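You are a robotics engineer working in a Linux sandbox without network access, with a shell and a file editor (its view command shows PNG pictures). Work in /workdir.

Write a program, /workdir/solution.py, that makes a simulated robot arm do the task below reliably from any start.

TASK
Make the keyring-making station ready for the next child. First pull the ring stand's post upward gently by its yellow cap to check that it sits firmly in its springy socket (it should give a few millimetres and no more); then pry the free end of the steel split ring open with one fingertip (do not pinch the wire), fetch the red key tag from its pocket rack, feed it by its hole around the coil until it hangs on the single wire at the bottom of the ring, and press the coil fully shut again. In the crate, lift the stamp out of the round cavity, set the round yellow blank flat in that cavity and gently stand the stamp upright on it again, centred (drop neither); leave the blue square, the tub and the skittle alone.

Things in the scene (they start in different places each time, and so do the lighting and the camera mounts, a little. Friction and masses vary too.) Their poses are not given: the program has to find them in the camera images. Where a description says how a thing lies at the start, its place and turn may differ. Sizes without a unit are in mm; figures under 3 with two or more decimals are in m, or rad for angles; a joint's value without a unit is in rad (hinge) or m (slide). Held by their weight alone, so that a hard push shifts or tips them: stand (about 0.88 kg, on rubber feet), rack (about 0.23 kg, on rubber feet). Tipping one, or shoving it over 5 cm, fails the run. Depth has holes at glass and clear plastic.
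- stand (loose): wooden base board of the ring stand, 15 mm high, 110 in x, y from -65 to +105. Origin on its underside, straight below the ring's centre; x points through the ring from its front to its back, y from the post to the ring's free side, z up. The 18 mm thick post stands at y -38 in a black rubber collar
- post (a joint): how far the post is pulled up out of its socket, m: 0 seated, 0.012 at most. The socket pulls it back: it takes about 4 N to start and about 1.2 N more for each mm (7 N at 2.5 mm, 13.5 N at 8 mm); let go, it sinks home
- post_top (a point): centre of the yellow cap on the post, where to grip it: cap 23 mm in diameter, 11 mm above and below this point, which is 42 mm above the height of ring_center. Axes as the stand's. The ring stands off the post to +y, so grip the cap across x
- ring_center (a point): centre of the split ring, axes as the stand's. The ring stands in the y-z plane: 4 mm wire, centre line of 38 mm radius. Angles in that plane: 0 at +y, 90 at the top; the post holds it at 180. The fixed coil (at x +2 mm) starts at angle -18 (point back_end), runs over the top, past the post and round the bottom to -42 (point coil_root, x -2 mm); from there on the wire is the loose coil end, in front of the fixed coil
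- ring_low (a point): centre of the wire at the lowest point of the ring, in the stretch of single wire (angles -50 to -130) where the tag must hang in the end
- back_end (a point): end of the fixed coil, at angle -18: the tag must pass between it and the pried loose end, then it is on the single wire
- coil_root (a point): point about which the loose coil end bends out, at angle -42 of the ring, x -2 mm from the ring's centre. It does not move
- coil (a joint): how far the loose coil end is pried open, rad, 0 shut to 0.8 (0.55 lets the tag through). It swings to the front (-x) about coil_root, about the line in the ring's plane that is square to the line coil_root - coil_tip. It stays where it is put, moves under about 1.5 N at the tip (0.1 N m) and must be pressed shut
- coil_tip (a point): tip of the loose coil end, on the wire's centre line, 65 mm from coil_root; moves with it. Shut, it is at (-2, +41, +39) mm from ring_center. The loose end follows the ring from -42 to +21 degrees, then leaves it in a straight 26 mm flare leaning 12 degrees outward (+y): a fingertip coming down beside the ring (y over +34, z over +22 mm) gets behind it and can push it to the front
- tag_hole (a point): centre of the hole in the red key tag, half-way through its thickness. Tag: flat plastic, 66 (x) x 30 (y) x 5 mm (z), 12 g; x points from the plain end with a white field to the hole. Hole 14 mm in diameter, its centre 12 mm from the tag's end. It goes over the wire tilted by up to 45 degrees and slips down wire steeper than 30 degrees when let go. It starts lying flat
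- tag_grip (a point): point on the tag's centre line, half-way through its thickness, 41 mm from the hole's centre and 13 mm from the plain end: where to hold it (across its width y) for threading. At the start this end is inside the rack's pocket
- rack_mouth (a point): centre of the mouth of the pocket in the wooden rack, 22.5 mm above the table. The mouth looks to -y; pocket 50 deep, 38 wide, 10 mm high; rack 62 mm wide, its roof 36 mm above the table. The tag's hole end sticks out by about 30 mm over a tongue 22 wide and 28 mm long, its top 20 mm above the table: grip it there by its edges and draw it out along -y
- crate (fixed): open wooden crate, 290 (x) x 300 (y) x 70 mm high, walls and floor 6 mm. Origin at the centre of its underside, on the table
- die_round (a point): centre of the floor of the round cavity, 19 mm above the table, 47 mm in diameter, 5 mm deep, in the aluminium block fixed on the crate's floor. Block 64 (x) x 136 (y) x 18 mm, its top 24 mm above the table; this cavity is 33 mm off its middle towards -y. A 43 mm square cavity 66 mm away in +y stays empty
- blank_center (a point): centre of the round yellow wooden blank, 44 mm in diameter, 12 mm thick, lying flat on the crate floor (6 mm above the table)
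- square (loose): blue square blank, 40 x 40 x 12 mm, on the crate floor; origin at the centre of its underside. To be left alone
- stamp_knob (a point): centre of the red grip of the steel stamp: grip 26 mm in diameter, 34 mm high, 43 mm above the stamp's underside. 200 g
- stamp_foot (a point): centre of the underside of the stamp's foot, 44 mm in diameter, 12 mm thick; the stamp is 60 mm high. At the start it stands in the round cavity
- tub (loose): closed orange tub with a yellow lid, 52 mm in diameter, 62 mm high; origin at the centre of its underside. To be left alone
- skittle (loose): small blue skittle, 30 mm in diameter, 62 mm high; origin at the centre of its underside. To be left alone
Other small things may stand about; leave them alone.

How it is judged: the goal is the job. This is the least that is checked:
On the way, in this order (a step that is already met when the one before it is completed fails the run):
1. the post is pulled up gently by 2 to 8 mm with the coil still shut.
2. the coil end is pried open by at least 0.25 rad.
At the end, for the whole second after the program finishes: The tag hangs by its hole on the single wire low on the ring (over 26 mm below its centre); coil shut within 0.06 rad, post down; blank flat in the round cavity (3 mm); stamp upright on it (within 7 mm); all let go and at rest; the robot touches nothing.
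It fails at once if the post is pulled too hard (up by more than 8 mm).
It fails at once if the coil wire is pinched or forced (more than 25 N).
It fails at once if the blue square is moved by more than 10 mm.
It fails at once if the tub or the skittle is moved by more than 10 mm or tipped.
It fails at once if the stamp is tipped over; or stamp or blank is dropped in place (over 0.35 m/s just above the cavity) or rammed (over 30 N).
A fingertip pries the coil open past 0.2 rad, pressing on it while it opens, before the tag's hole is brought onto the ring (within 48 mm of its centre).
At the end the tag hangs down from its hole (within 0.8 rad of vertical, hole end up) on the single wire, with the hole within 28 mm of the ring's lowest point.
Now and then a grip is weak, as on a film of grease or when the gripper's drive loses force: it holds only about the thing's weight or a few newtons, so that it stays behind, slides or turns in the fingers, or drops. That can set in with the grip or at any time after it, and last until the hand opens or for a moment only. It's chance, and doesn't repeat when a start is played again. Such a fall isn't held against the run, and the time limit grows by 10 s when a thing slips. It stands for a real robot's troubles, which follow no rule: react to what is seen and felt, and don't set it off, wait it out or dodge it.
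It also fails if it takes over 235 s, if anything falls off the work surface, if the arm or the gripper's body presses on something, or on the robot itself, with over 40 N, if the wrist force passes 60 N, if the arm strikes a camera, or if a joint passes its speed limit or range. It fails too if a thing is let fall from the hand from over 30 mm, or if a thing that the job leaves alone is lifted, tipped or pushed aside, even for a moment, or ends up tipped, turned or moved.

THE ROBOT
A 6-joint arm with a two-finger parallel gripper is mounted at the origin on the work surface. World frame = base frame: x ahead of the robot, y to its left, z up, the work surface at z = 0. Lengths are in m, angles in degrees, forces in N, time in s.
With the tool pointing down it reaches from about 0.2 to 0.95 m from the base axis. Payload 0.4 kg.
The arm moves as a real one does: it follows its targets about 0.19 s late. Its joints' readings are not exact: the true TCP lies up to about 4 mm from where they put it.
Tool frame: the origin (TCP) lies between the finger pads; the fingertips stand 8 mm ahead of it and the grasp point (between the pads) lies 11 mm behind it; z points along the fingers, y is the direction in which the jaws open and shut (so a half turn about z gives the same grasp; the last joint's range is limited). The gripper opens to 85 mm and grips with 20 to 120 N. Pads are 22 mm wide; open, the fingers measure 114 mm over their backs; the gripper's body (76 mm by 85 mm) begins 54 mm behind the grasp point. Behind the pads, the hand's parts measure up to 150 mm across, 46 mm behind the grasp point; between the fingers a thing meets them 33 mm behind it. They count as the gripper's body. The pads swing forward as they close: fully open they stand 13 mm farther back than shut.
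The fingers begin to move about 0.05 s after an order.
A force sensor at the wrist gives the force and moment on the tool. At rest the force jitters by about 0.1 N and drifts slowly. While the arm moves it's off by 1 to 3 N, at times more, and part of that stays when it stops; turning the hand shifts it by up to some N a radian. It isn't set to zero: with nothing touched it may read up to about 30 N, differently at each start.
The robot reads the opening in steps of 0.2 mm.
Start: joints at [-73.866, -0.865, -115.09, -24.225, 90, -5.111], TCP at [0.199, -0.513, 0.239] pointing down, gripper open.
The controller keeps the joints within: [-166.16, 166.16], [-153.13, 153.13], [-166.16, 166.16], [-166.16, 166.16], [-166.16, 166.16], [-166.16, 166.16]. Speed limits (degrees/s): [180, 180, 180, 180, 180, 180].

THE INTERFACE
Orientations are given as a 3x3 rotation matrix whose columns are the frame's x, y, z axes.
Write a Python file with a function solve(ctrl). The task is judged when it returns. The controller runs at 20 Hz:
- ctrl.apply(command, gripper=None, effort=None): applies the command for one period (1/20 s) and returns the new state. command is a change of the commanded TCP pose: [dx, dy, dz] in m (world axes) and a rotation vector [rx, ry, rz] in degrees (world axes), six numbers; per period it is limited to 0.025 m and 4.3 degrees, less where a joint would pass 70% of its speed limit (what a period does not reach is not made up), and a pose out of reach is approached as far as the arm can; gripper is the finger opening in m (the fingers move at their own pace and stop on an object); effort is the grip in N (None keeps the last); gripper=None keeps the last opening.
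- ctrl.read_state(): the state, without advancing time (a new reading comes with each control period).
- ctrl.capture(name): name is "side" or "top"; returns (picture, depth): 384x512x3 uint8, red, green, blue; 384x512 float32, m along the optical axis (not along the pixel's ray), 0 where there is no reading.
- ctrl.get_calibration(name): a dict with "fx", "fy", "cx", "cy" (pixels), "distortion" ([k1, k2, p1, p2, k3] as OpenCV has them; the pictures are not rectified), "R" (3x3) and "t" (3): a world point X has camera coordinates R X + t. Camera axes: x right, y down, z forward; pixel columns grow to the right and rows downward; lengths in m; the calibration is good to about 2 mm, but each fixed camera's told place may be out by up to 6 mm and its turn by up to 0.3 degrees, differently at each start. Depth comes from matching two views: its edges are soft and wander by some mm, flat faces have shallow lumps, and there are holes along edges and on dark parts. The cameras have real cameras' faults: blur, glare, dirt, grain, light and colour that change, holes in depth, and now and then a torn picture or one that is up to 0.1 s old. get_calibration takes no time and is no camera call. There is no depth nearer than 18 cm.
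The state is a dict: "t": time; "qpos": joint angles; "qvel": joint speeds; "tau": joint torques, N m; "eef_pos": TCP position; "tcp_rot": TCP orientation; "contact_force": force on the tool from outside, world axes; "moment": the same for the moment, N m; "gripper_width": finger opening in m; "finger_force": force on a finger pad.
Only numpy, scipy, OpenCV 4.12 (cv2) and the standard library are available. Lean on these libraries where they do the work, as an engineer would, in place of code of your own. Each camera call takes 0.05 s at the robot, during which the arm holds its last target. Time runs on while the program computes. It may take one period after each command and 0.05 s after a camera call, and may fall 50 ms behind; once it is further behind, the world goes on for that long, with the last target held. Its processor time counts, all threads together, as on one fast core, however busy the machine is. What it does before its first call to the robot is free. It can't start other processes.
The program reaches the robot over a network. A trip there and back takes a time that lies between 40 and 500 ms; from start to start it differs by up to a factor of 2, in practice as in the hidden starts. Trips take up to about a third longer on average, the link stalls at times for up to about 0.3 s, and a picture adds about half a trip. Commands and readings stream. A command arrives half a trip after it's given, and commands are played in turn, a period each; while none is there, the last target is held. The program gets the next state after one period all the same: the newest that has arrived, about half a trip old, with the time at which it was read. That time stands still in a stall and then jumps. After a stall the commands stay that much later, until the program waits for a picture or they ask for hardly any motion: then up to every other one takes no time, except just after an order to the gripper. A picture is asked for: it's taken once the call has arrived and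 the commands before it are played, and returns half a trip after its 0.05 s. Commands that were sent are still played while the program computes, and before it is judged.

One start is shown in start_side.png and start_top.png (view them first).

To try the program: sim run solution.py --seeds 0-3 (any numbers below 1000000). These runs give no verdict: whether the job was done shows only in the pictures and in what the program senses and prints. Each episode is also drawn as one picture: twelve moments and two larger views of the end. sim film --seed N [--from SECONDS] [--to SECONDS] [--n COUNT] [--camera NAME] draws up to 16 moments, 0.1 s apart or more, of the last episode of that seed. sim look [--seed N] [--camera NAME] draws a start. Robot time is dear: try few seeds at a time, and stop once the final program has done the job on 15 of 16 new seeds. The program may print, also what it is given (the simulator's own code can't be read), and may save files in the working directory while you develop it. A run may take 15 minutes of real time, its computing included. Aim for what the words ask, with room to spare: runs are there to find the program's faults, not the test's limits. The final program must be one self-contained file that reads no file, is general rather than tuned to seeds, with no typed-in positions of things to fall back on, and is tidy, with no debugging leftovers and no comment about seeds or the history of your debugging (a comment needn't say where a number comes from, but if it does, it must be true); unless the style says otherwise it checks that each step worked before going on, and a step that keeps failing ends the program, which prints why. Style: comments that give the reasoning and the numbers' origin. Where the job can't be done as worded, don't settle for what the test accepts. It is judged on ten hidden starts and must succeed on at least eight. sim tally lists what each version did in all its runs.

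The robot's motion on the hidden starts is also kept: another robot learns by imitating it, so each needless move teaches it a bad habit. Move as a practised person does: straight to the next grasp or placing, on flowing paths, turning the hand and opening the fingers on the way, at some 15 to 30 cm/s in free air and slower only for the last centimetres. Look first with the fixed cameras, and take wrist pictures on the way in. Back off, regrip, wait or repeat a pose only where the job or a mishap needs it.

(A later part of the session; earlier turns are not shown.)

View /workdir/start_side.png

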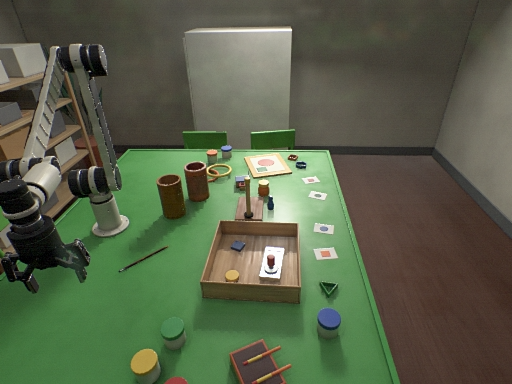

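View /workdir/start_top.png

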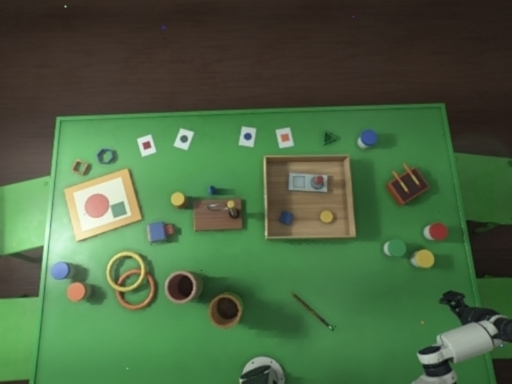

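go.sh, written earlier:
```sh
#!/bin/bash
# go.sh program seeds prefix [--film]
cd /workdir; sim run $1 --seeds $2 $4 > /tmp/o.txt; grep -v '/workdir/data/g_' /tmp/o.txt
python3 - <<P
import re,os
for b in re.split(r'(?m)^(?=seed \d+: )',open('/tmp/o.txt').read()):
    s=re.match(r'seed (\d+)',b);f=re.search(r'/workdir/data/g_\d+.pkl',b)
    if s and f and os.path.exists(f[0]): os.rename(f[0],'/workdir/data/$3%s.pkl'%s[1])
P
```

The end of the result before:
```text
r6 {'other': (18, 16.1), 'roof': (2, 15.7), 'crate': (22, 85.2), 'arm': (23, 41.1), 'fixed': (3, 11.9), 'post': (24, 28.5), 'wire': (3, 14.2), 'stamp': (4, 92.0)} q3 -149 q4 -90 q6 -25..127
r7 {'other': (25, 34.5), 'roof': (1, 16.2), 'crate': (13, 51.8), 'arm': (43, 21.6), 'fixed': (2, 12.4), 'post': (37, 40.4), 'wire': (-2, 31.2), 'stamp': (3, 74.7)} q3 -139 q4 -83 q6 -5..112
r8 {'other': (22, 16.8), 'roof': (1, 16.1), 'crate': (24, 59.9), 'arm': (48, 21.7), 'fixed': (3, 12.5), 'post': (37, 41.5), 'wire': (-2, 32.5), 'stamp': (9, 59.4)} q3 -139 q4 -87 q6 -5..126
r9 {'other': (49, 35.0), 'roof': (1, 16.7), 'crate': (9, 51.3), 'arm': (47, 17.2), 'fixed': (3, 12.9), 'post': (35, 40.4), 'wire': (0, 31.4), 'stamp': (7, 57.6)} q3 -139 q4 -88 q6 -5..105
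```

```bash
cd /workdir && cat -n solution.py | sed -n 1,480p
```

```bash
cd /workdir && cat -n solution.py | sed -n 480,800p
```

```bash
cd /workdir && cat -n solution.py | sed -n '800,$p'; cat dev/run.py dev/go.sh dev/ed.py; ls dev data; sim tally
```

```text
     1	"""Make the keyring station ready: check the post, pry the split ring open, thread
     2	the tag onto it, press it shut, and put the blank into the die under the stamp.
     3	
     4	Everything is placed by fitting the shapes of the task sheet to the top camera's
     5	depth picture. That camera, levelled on the table, defines the coordinates; the arm
     6	is tied to it by a look at its own wrist and then by touch. Positions are in metres;
     7	sizes, heights, finger openings and coordinates within a Frame are in millimetres,
     8	as on the task sheet, and come from that sheet unless a comment says otherwise.
     9	"""
    10	from collections import namedtuple
    11	
    12	import cv2
    13	import numpy as np
    14	from scipy import ndimage
    15	from scipy.optimize import least_squares
    16	from scipy.spatial import cKDTree
    17	from scipy.spatial.transform import Rotation, Slerp
    18	from scipy.special import ndtr
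    19	
    20	MM = 1e-3
    21	DT = 0.05
    22	UP = np.array([0.0, 0.0, 1.0])
    23	TRIES = 3       # of a single step
    24	ROUNDS = 5      # of a part of the job that starts afresh with a look after a mishap
    25	
    26	
    27	class Stuck(Exception):
    28	    """The job cannot go on; the text says why."""
    29	
    30	
    31	class Mishap(Exception):
    32	    """A thing is not where it should be and the hand is empty: look, then try again."""
    33	
    34	
    35	def rot_z(angle):
    36	    c, s = np.cos(angle), np.sin(angle)
    37	    return np.array([[c, -s, 0.0], [s, c, 0.0], [0.0, 0.0, 1.0]])
    38	
    39	
    40	def wrap(angle):
    41	    return (angle + np.pi) % (2 * np.pi) - np.pi
    42	
    43	
    44	class Frame:
    45	    """A thing's own axes; coordinates within them are in mm."""
    46	
    47	    def __init__(self, origin, rot):
    48	        self.origin, self.rot = np.array(origin, float), rot
    49	        self.yaw = np.arctan2(rot[1, 0], rot[0, 0])
    50	
    51	    @classmethod
    52	    def level(cls, pose, height=0):
    53	        """An upright frame from (x, y, yaw)."""
    54	        return cls([pose[0], pose[1], height * MM], rot_z(pose[2]))
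    55	
    56	    def vector(self, *mm):
    57	        return np.array(mm, float).squeeze() * MM @ self.rot.T
    58	
    59	    def at(self, *mm):
    60	        return self.origin + self.vector(*mm)
    61	
    62	    def local(self, points):
    63	        return (points - self.origin) @ self.rot / MM
    64	
    65	
    66	# ------------------------------------------------------------------ shapes
    67	
    68	# An upright box, or a cylinder of radius half_x if half_y is None.
    69	Prism = namedtuple("Prism", "x y half_x half_y bottom top")
    70	
    71	BOARD = [Prism(0, 20, 55, 85, 0, 15)]
    72	# Roof (its length measured in the pictures), tongue, and the tag's end on the tongue.
    73	RACK = [Prism(0, 29.5, 31, 29.5, 0, 36), Prism(0, -14, 11, 14, 12, 20), Prism(0, -15, 15, 15, 20, 25)]
    74	BLOCK = [Prism(0, 33, 32, 68, 6, 24)]       # about the round cavity
    75	BLANK = [Prism(0, 0, 22, None, 6, 18)]
    76	FLOOR, CAVITY, BLOCK_TOP, ON_BLANK = 6, 19, 24, 31      # heights a thing can rest at in the crate
    77	CAP, KNOB, BLANK_SIZE, TAG_WIDTH = 23, 26, 44, 30       # what the fingers close on
    78	
    79	RING_HEIGHT = 134       # the cap's top, 53 above the ring's centre, was measured by touch at 187
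    80	COIL_ROOT = np.array([-2, 38 * np.cos(np.radians(-42)), 38 * np.sin(np.radians(-42))])
    81	COIL_TIP = np.array([-2, 40.9, 39.0])
    82	COIL_AXIS = np.cross([1, 0, 0], COIL_TIP - COIL_ROOT) / np.linalg.norm(COIL_TIP - COIL_ROOT)
    83	OPEN_ANGLE = 0.72       # leaves the tag's 5 mm rim a gap of nearly 9 mm, short of the stop at 0.8
    84	
    85	# Both found by feeling for the wire with the hole's edge after a look at the held tag.
    86	WHITE_FIELD = 20.5      # from the hole's centre to where the white field is seen to begin
    87	DEPTH_SWELL = 3.5       # by this much the tag's hole end looks too far out in the depth picture
    88	
    89	
    90	def outside(prism, x, y):
    91	    """How far (x, y) lies outside the prism's outline; negative within it."""
    92	    if prism.half_y is None:
    93	        return np.hypot(x - prism.x, y - prism.y) - prism.half_x
    94	    return np.maximum(abs(x - prism.x) - prism.half_x, abs(y - prism.y) - prism.half_y)
    95	
    96	
    97	def ring_arc(first, last, x):
    98	    angles = np.radians(np.linspace(first, last, 22))
    99	    return np.c_[np.full(len(angles), x), 38 * np.cos(angles), 38 * np.sin(angles)]
   100	
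   101	
   102	def bent(points, angle):
   103	    """Points of the shut coil end, once it is pried open by `angle`."""
   104	    return Rotation.from_rotvec(angle * COIL_AXIS).apply(points - COIL_ROOT) + COIL_ROOT
   105	
   106	
   107	def wire_line(angle):
   108	    """The wire's centre line from the loose tip to past the bottom of the ring."""
   109	    return np.vstack([bent(np.vstack([COIL_TIP, ring_arc(21, -42, -2)]), angle), ring_arc(-45, -108, -2)])
   110	
   111	
   112	def along_wire(line, distance):
   113	    """The point `distance` from the tip; a negative one lies in line with the flare."""
   114	    run = np.r_[0, np.cumsum(np.linalg.norm(np.diff(line, axis=0), axis=1))]
   115	    if distance < 0:
   116	        return line[0] + (line[1] - line[0]) * distance / run[1]
   117	    return np.array([np.interp(distance, run, c) for c in line.T])
   118	
   119	
   120	# ------------------------------------------------------------------ seeing
   121	
   122	class Camera:
   123	    def __init__(self, ctrl, name):
   124	        self.ctrl, self.name = ctrl, name
   125	        cal = ctrl.get_calibration(name)
   126	        self.K = np.array([[cal["fx"], 0, cal["cx"]], [0, cal["fy"], cal["cy"]], [0, 0, 1.0]])
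   127	        self.distortion = np.asarray(cal["distortion"], float)
   128	        self.R = np.array(cal["R"], float)
   129	        self.centre = -self.R.T @ np.asarray(cal["t"], float)
   130	        pixels = np.dstack(np.meshgrid(np.arange(512.0), np.arange(384.0)))
   131	        flat = cv2.undistortPoints(pixels.reshape(-1, 1, 2), self.K, self.distortion)
   132	        self.rays = np.dstack([flat.reshape(384, 512, 2), np.ones((384, 512))]) @ self.R
   133	        self.levelled = False
   134	
   135	    def project(self, points):
   136	        return cv2.projectPoints(np.reshape(points, (-1, 3)) - self.centre, cv2.Rodrigues(self.R)[0],
   137	                                 np.zeros(3), self.K, self.distortion)[0].reshape(-1, 2)
   138	
   139	    def level(self, depth):
   140	        """Correct the told tilt and height so that the table comes out at z = 0."""
   141	        points = (self.rays * depth[..., None])[::2, ::2].reshape(-1, 3)
   142	        world = points + self.centre
   143	        points = points[(abs(world[:, 2]) < 0.02) & (np.hypot(world[:, 0], world[:, 1]) < 0.9)]
   144	        basis, keep = np.c_[points[:, :2], np.ones(len(points))], np.ones(len(points), bool)
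   145	        for limit in (8, 5, 4, 4):
   146	            plane = np.linalg.lstsq(basis[keep], points[keep, 2], rcond=None)[0]
   147	            keep = abs(basis @ plane - points[:, 2]) < limit * MM
   148	        turn = Rotation.from_rotvec([-plane[1], plane[0], 0]).as_matrix()
   149	        self.R, self.rays, self.centre[2] = self.R @ turn.T, self.rays @ turn.T, -plane[2]
   150	        self.levelled = True
   151	
   152	    def look(self, count):
   153	        """Merge several pictures: a single one's depth has about 3.5 mm of grain (measured).
   154	        Readings far from the median, as at edges or in a torn picture, are left out."""
   155	        frames = [self.ctrl.capture(self.name) for _ in range(count)]
   156	        depths = np.array([depth for _, depth in frames])
   157	        valid = (depths > 0).sum(0)
   158	        middle = (count - valid + (valid - 1) // 2).clip(0, count - 1)      # holes sort first
   159	        median = np.take_along_axis(np.sort(depths, 0), middle[None], 0)
   160	        good = (depths > 0) & (abs(depths - median) < 0.02)
   161	        depth = np.where(valid > 0, (depths * good).sum(0) / np.maximum(good.sum(0), 1), np.nan)
   162	        if not self.levelled:
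   163	            self.level(depth)
   164	        return View(self, np.mean([rgb for rgb, _ in frames], 0, dtype=np.float32), depth)
   165	
   166	
   167	Blob = namedtuple("Blob", "centre size long_way mask")
   168	
   169	
   170	class View:
   171	    """A merged picture with a world point and a height (nan at holes) for each pixel."""
   172	
   173	    def __init__(self, camera, rgb, depth):
   174	        self.camera, self.rgb = camera, rgb
   175	        self.points = camera.centre + camera.rays * depth[..., None]
   176	        self.z = self.points[..., 2] / MM
   177	        self.smooth = cv2.medianBlur(np.nan_to_num(self.z).astype(np.float32), 3)
   178	
   179	    def near(self, xy, radius):
   180	        return np.hypot(self.points[..., 0] - xy[0], self.points[..., 1] - xy[1]) < radius * MM
   181	
   182	    def above(self, height):
   183	        """Pixels spoilt by something higher than `height`, its blurred edge included."""
   184	        return ndimage.binary_dilation(~(self.z < height), iterations=2)
   185	
   186	    def raised(self):
   187	        """0 on the stand's board, 1 on the ring, whose thin wire often leaves only a hole."""
   188	        return np.where(np.isnan(self.z), 1, np.clip((self.z - 25) / 35, 0, 1))
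   189	
   190	    def on_plane(self, frame):
   191	        """Where each pixel's ray meets the frame's x-y plane."""
   192	        eye, rays = frame.local(self.camera.centre), self.camera.rays @ frame.rot
   193	        return eye[:2] - rays[..., :2] * eye[2] / rays[..., 2:]
   194	
   195	    def sample(self, picture, points):
   196	        values = ndimage.map_coordinates(picture, self.camera.project(points).T[::-1], order=1)
   197	        return values.reshape(points.shape[:-1])
   198	
   199	    def blobs(self, mask, thinnest=1):
   200	        """The mask's parts at least `thinnest` pixels wide, each with its bounding rectangle."""
   201	        mask = cv2.morphologyEx(mask.astype(np.uint8), cv2.MORPH_OPEN, np.ones((thinnest, thinnest)))
   202	        _, labels, stats, _ = cv2.connectedComponentsWithStats(mask * np.isfinite(self.z))
   203	        found = []
   204	        for label in np.flatnonzero(stats[1:, cv2.CC_STAT_AREA] >= 12) + 1:
   205	            own = labels == label
   206	            centre, size, angle = cv2.minAreaRect((self.points[own][:, :2] / MM).astype(np.float32))
   207	            long_way = np.radians(angle + (90 if size[1] > size[0] else 0))
   208	            found.append(Blob(np.array(centre) * MM, sorted(size), long_way, own))
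   209	        return found
   210	
   211	    def best_match(self, model, places, anchor):
   212	        """The pose on the table that explains the heights best, with the model's point
   213	        `anchor` at one of `places`; None if none gains 3 mm a pixel over bare table."""
   214	        reach = max(np.hypot(abs(p.x - anchor[0]) + p.half_x, abs(p.y - anchor[1]) + p.half_y) for p in model)
   215	        best, best_gain = None, 3
   216	        for xy in places:
   217	            seen = self.points[self.near(xy, reach + 5)]
   218	            z = seen[:, 2] / MM
   219	            for yaw in np.radians(np.arange(-180, 180, 4)):
   220	                pose = np.r_[xy - rot_z(yaw)[:2, :2] @ anchor * MM, yaw]
   221	                x, y, _ = Frame.level(pose).local(seen).T
   222	                height = np.max([np.where(outside(p, x, y) < 0, p.top, 0) for p in model], 0)
   223	                gain = (np.minimum(abs(z), 10) - np.minimum(abs(z - height), 10)).sum() / max((height > 0).sum(), 1)
   224	                if gain > best_gain:
   225	                    best, best_gain = pose, gain
   226	        return best
   227	
   228	    def fit(self, model, pose, floor, ignore, free=3):
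   229	        """Refine the first `free` of (x, y, yaw) by matching a blurred rendering of the
   230	        model to the heights. This uses every edge pixel, so that it is good to under a
   231	        millimetre although a pixel spans 3.5 mm."""
   232	        camera, pose = self.camera, np.array(pose, float)
   233	        u, v = camera.project([pose[0], pose[1], model[0].top * MM])[0].astype(int)
   234	        window = np.s_[max(v - 45, 0):v + 45, max(u - 45, 0):u + 45]
   235	        rays, seen = camera.rays[window].reshape(-1, 3), self.z[window].ravel()
   236	        slopes = -rays[:, :2] / rays[:, 2:]
   237	        layers = sorted(((h, k) for k, p in enumerate(model) for h in np.linspace(
   238	            p.top, p.bottom, (p.top - p.bottom) // 8 + 1, endpoint=False)), reverse=True)
   239	
   240	        def render(slope, blur):
   241	            frame = Frame.level(pose)
   242	            eye, slope = frame.local(camera.centre), slope @ frame.rot[:2, :2]
   243	            cover, height = np.zeros(len(slope)), np.full(len(slope), float(floor))
   244	            for h, k in layers:
   245	                x, y = (eye[:2] + slope * (eye[2] - h)).T
   246	                pixel = (eye[2] - h) / camera.K[0, 0]
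   247	                hit = np.maximum(cover, ndtr(-outside(model[k], x, y) / (blur * pixel)))
   248	                height += (hit - cover) * (h - floor)
   249	                cover = hit
   250	            return height, cover
   251	
   252	        def misfit(values, slope, z):
   253	            pose[:free] = values
   254	            # The depth's blur was measured at 0.95 pixels. A free level and gain absorb its lumps.
   255	            basis = np.c_[np.ones(len(z)), render(slope, 0.95)[0]]
   256	            return z - basis @ np.linalg.lstsq(basis, z, rcond=None)[0]
   257	
   258	        for _ in range(2):
   259	            expected, covered = render(slopes, 2.0)
   260	            use = (covered > 0.03) & (abs(seen - expected) < 20 + 0.3 * (expected - floor)) & ~ignore[window].ravel()
   261	            if use.sum() < 25:
   262	                break
   263	            pose[:free] = least_squares(misfit, pose[:free].copy(), args=(slopes[use], seen[use]), loss="soft_l1",
   264	                                        f_scale=3, x_scale=[MM, MM, 0.01][:free], xtol=1e-4, ftol=1e-4).x
   265	        return pose
   266	
   267	
   268	def fit_stand(view, pose):
   269	    return Frame.level(view.fit(BOARD, pose, 0, view.above(28)), RING_HEIGHT)
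   270	
   271	
   272	def find_stand(view):
   273	    """A small thing at the cap's height with the board under it."""
   274	    caps = [b.centre for b in view.blobs(abs(view.smooth - RING_HEIGHT - 48) < 16) if b.size[1] < 45]
   275	    pose = view.best_match(BOARD, caps, (0, -38))
   276	    if pose is None:
   277	        raise Stuck("the ring stand is not in sight")
   278	    return fit_stand(view, pose)
   279	
   280	
   281	def find_rack(view):
   282	    roofs = [b.centre for b in view.blobs(abs(view.smooth - 36) < 7, 5) if b.size[0] > 35 and b.size[1] < 78]
   283	    pose = view.best_match(RACK, roofs, (0, 29.5))
   284	    if pose is None:
   285	        raise Stuck("the tag's rack is not in sight")
   286	    return Frame.level(view.fit(RACK, pose, 0, view.above(48)))
   287	
   288	
   289	def find_crate(view):
   290	    """Points at the rim's height vote for two pairs of walls, 284 and 294 mm apart."""
   291	    rim = view.points[(abs(view.z - 62) < 14) & view.near((0, 0), 1000)]
   292	    edges, best, most = np.arange(-1000, 1000, 4), None, 80
   293	    for yaw in np.radians(np.arange(-45, 45)):
   294	        axes, votes, centre = Frame.level([0, 0, yaw]), 0, []
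   295	        for values, apart in zip(axes.local(rim).T, (284 // 4, 294 // 4)):
   296	            count = np.convolve(np.histogram(values, edges)[0], [1, 1, 1], "same")
   297	            both = np.minimum(count[:-apart], count[apart:])
   298	            votes += both.max()
   299	            centre.append(edges[both.argmax()] + 2 + 2 * apart)
   300	        if votes > most:
   301	            best, most = [*axes.at(*centre, 0)[:2], yaw], votes
   302	    if best is None:
   303	        raise Stuck("the crate is not in sight")
   304	    return Frame.level(best)
   305	
   306	
   307	def inside_crate(view, crate):
   308	    return abs(crate.local(view.points)[..., :2]).max(-1) < 130
   309	
   310	
   311	def find_stamp(view, crate):
   312	    """The standing stamp's place and the height of its underside."""
   313	    knobs = [b for b in view.blobs(inside_crate(view, crate) & (abs(view.smooth - 78) < 24), 3)
   314	             if b.size[0] > 12 and b.size[1] < 40]
   315	    if not knobs:
   316	        raise Stuck("no stamp stands upright in the crate")
   317	    mask = max(knobs, key=lambda b: b.mask.sum()).mask
   318	    top = mask & (view.z > np.percentile(view.z[mask], 85) - 6)
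   319	    xy, level = view.points[top][:, :2].mean(0), round(np.median(view.z[top])) - 60
   320	    knob = [Prism(0, 0, 13, None, level + 26, level + 60)]
   321	    return view.fit(knob, [*xy, 0], level + 12, view.above(110), free=2)[:2], np.median(view.z[top]) - 60
   322	
   323	
   324	def find_die(view, crate):
   325	    """The round cavity: at that end of the block where the stamp stands."""
   326	    stamp, _ = find_stamp(view, crate)
   327	    for b in view.blobs(inside_crate(view, crate) & (view.smooth > 14), 5):
   328	        if 50 < b.size[0] < 90 and b.size[1] > 115:
   329	            along = rot_z(b.long_way)[:2, 0]
   330	            along = along * np.sign((b.centre - stamp) @ along)
   331	            pose = [*(b.centre - 33 * MM * along), np.arctan2(-along[0], along[1])]
   332	            return Frame.level(view.fit(BLOCK, pose, FLOOR, view.above(34)))
   333	    raise Stuck("the die block is not in sight")
   334	
   335	
   336	def find_blank(view, crate):
   337	    """The blank's place and the height of its underside: the yellowest low thing in the crate."""
   338	    yellow = ndimage.gaussian_filter((view.rgb[..., 1] - view.rgb[..., 2]) / (view.rgb.sum(-1) + 1), 2)
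   339	    inside = inside_crate(view, crate)
   340	    score = np.where(inside & (abs(ndimage.uniform_filter(view.smooth, 5) - 26) < 14), yellow, -1)
   341	    if score.max() < 1.15 * np.median(yellow[inside]):
   342	        raise Stuck("the yellow blank is not in sight")
   343	    xy = view.points.reshape(-1, 3)[score.argmax(), :2]
   344	    top = np.median(view.z[view.near(xy, 14)])
   345	    on_floor = top < BLOCK_TOP
   346	    if on_floor:
   347	        xy = view.fit(BLANK, [*xy, 0], FLOOR, view.above(27), free=2)[:2]
   348	
   349	    # Fit a disc to that part of the paint's colour which no shadow on the ground can give.
   350	    # The camera smears colour far more than brightness, hence the 12 mm of blur.
   351	    flat = view.on_plane(Frame.level([*xy, 0], 16 if on_floor else top))
   352	    radius = np.linalg.norm(flat, axis=-1)
   353	    ground, paint = np.median(view.rgb[(radius > 32) & (radius < 40)], 0), np.median(view.rgb[radius < 12], 0)
   354	    tint = paint - ground * (paint @ ground) / (ground @ ground)
   355	    places, signal = flat[radius < 40], view.rgb[radius < 40] @ tint / (paint @ tint)
   356	    shift = least_squares(lambda p: p[2] + p[3] * ndtr((23 - np.linalg.norm(places - p[:2], axis=1)) / 12) - signal,
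   357	                          [0, 0, 0, 1], loss="soft_l1", f_scale=0.1).x[:2]
   358	    if on_floor:        # depth and colour proved about equally good, so take the mean
   359	        return xy + np.clip(shift, -4, 4) / 2 * MM, FLOOR
   360	    return xy + np.clip(shift, -8, 8) * MM, top - 12
   361	
   362	
   363	def wrist_error(view, state, least_radius):
   364	    """Camera coordinates minus the arm's, from the round cap on top of the upright wrist.
   365	    Its height over the TCP, and the 3 mm by which its middle looks too near the base,
   366	    were found by comparing this look with touches on the post and the table."""
   367	    expected = state["eef_pos"] - 255.7 * MM * state["tcp_rot"][:, 2]
   368	    top = view.near(expected, 45) & (abs(view.z - expected[2] / MM) < 12)
   369	    if top.sum() > 100:
   370	        top &= abs(view.z - np.median(view.z[top])) < 7
   371	    # The opening takes off the narrow rib that joins the cap to the arm.
   372	    disc = ndimage.binary_opening(ndimage.binary_fill_holes(top), cv2.getStructuringElement(cv2.MORPH_ELLIPSE, (9, 9)))
   373	    pixel = (view.camera.centre[2] - expected[2]) / view.camera.K[0, 0]
   374	    if disc.sum() * pixel ** 2 < np.pi * (least_radius * MM) ** 2:
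   375	        return None
   376	    height, rays = np.nanmedian(view.z[disc]) * MM, view.camera.rays[disc]
   377	    seen = view.camera.centre + (rays * (height - view.camera.centre[2]) / rays[:, 2:]).mean(0)
   378	    outward = np.r_[expected[:2], 0] / np.linalg.norm(expected[:2])
   379	    return seen + 3 * MM * outward - expected
   380	
   381	
   382	def held_tag_shift(view, tag):
   383	    """How much farther out the held tag's hole is than the frame `tag` has it;
   384	    None if the tag is missing or has turned or slid too far to be threaded."""
   385	    x, y, z = np.moveaxis(tag.local(view.points), -1, 0)
   386	    face = (x > -27) & (x < -11) & (abs(y) < 9) & (abs(z) < 15)
   387	    if face.sum() < 10 or abs(np.median(z[face])) > 4.5:
   388	        return None
   389	    top = Frame(tag.at(0, 0, np.median(z[face])), tag.rot)
   390	    flat = view.on_plane(top)
   391	    use = (flat[..., 0] > -20) & (flat[..., 0] < 30) & (abs(flat[..., 1]) < 26) & np.isfinite(view.z)
   392	    places, covered = flat[use], np.clip((view.z[use] - 8) / (top.origin[2] / MM - 8), 0, 1)
   393	
   394	    def misfit(hole):
   395	        a, b = (places - hole).T
   396	        return ndtr((12 - a) / 2) * ndtr((15 - abs(b)) / 2) * ndtr((np.hypot(a, b) - 7) / 2) - covered
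   397	
   398	    start = min(([d, 0.0] for d in range(-12, 19, 2)), key=lambda hole: abs(misfit(hole)).sum())
   399	    along, across = least_squares(misfit, start, loss="soft_l1", f_scale=0.2).x
   400	    along -= DEPTH_SWELL
   401	    # Depth edges wander; the white field's edge does not, so it has the last word if it shows.
   402	    xs = along - WHITE_FIELD + np.arange(-6, 6.1, 0.25)
   403	    strip = top.at([[(a, b, 0) for b in np.linspace(-6, 6, 5)] for a in xs])
   404	    light = view.sample(view.rgb @ [0.3, 0.59, 0.11], strip).mean(1)
   405	    edge = ndimage.gaussian_filter1d(-np.gradient(light, xs), 4)
   406	    if edge.max() > 5 and 0 < edge.argmax() < len(xs) - 1:
   407	        along = xs[edge.argmax()] + WHITE_FIELD
   408	    return along if -7 < along < 10 and abs(across) < 6 else None
   409	
   410	
   411	def coil_angle(view, stand):
   412	    """The opening at which the wire is seen up to its tip and not beyond; None if unclear."""
   413	    raised, best, clearest = view.raised(), None, 0.4
   414	    for angle in np.arange(0.3, 0.81, 0.01):
   415	        line = wire_line(angle)
   416	        spots = np.array([along_wire(line, d) for d in (-1, 3, 7, 11, -6, -9, -12, -15)])
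   417	        seen = view.sample(raised, stand.at(spots[:, None] + np.outer([-3, 0, 3], [0, 1, 0]))).max(1)
   418	        if seen[:4].mean() - seen[4:].mean() > clearest:
   419	            best, clearest = angle, seen[:4].mean() - seen[4:].mean()
   420	    return best
   421	
   422	
   423	def tag_hangs(view, stand):
   424	    """Seen from above, a tag low on the ring sticks out in front of the lower wire."""
   425	    spots = [[(x, y, z) for x in (-12, -8) for z in (-54, -60, -66)] for y in range(-12, 21, 2)]
   426	    return view.sample(view.raised(), stand.at(spots)).mean(1).max() > 0.5
   427	
   428	
   429	def tag_in_rack(view, before, rack):
   430	    """How far the tag sticks out of the rack; None if the tongue is bare, and so 5 mm lower."""
   431	    tongue = rack.at([(x, y, 22) for x in range(-7, 8, 2) for y in range(-16, -5, 2)])
   432	    if (view.sample(view.smooth, tongue) - before.sample(before.smooth, tongue)).mean() < -2.5:
   433	        return None
   434	    out = np.arange(20, 70)
   435	    high = view.sample(view.smooth, rack.at([[(x, -d, 22) for x in (-5, 0, 5)] for d in out])).mean(1) > 14
   436	    return max(out[high.argmin()], 30) if not high.all() else None
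   437	
   438	
   439	def find_loose_tag(view, before, stand):
   440	    """A fallen tag: the frame at its hole, under its face, and how much higher its
   441	    hole end lies than its plain end. It is what has turned red since `before`."""
   442	    def redness(rgb):
   443	        return (rgb[..., 0] - rgb[..., 1]) / (rgb.sum(-1) + 1)
   444	
   445	    low = view.near(stand.origin, 400) & (view.smooth < 45) & (before.smooth < 45)
   446	    gain = np.median(view.rgb[low], 0) / np.median(before.rgb[low], 0)      # the light changes
   447	    change = ndimage.gaussian_filter((redness(view.rgb / gain) - redness(before.rgb)) * low, 2.5) * low
   448	    if change.max() < 0.035:
   449	        return None
   450	    spot = view.points.reshape(-1, 3)[change.argmax()]
   451	
   452	    # Match the red part and the field, each of any colour, to the change in a 2 mm grid.
   453	    grid = np.moveaxis(np.mgrid[-80:81:2, -80:81:2, 0:1], 0, -1)[:, :, 0]
   454	    patch = [view.sample(c * low, spot + grid * MM).astype(np.float32)
   455	             for c in np.moveaxis(view.rgb / gain - before.rgb, -1, 0)]
   456	    best, highest = None, 0
   457	    for yaw in np.radians(np.arange(-180, 180, 5)):
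   458	        x, y, _ = np.moveaxis(grid[20:-20, 20:-20] @ rot_z(yaw), -1, 0)     # about the tag's middle
   459	        body = ndtr((33 - abs(x)) / 2) * ndtr((15 - abs(y)) / 2) * ndtr((np.hypot(x - 21, y) - 7) / 2)
   460	        field = ndtr((15 - abs(x + 15)) / 2) * ndtr((11 - abs(y)) / 2)
   461	        score = sum(cv2.matchTemplate(c, part.astype(np.float32), cv2.TM_CCORR) ** 2 / (part ** 2).sum()
   462	                    for part in (body - field, field) for c in patch)
   463	        if score.max() > highest:
   464	            middle = spot + grid[20:-20, 20:-20].reshape(-1, 3)[score.argmax()] * MM
   465	            best, highest = Frame(middle, rot_z(yaw)), score.max()
   466	    hole_end, plain_end = (np.mean(view.sample(view.smooth, best.at(
   467	        [(x + dx, y, 0) for dx in range(-8, 9, 4) for y in (-9, -6, 6, 9)]))) for x in (18, -18))
   468	    return Frame.level([*best.at(21, 0, 0)[:2], best.yaw], (hole_end + plain_end) / 2 - 5), hole_end - plain_end
   469	
   470	
   471	# ------------------------------------------------------------------ moving
   472	
   473	FREE = 0.26         # m/s in free air
   474	NEAR = 0.06         # m/s over the last centimetres
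   475	TURN_RATE = 75      # degrees/s; the controller takes 86
   476	SENSOR_LEVER = 0.2  # m from the wrist sensor to the fingertips: measured moment over side force
   477	
   478	# A straight stretch to `pos`; the fingers are sent to `width` as it begins.
   479	Leg = namedtuple("Leg", "pos rot speed width", defaults=(None, FREE, None))
   480
```

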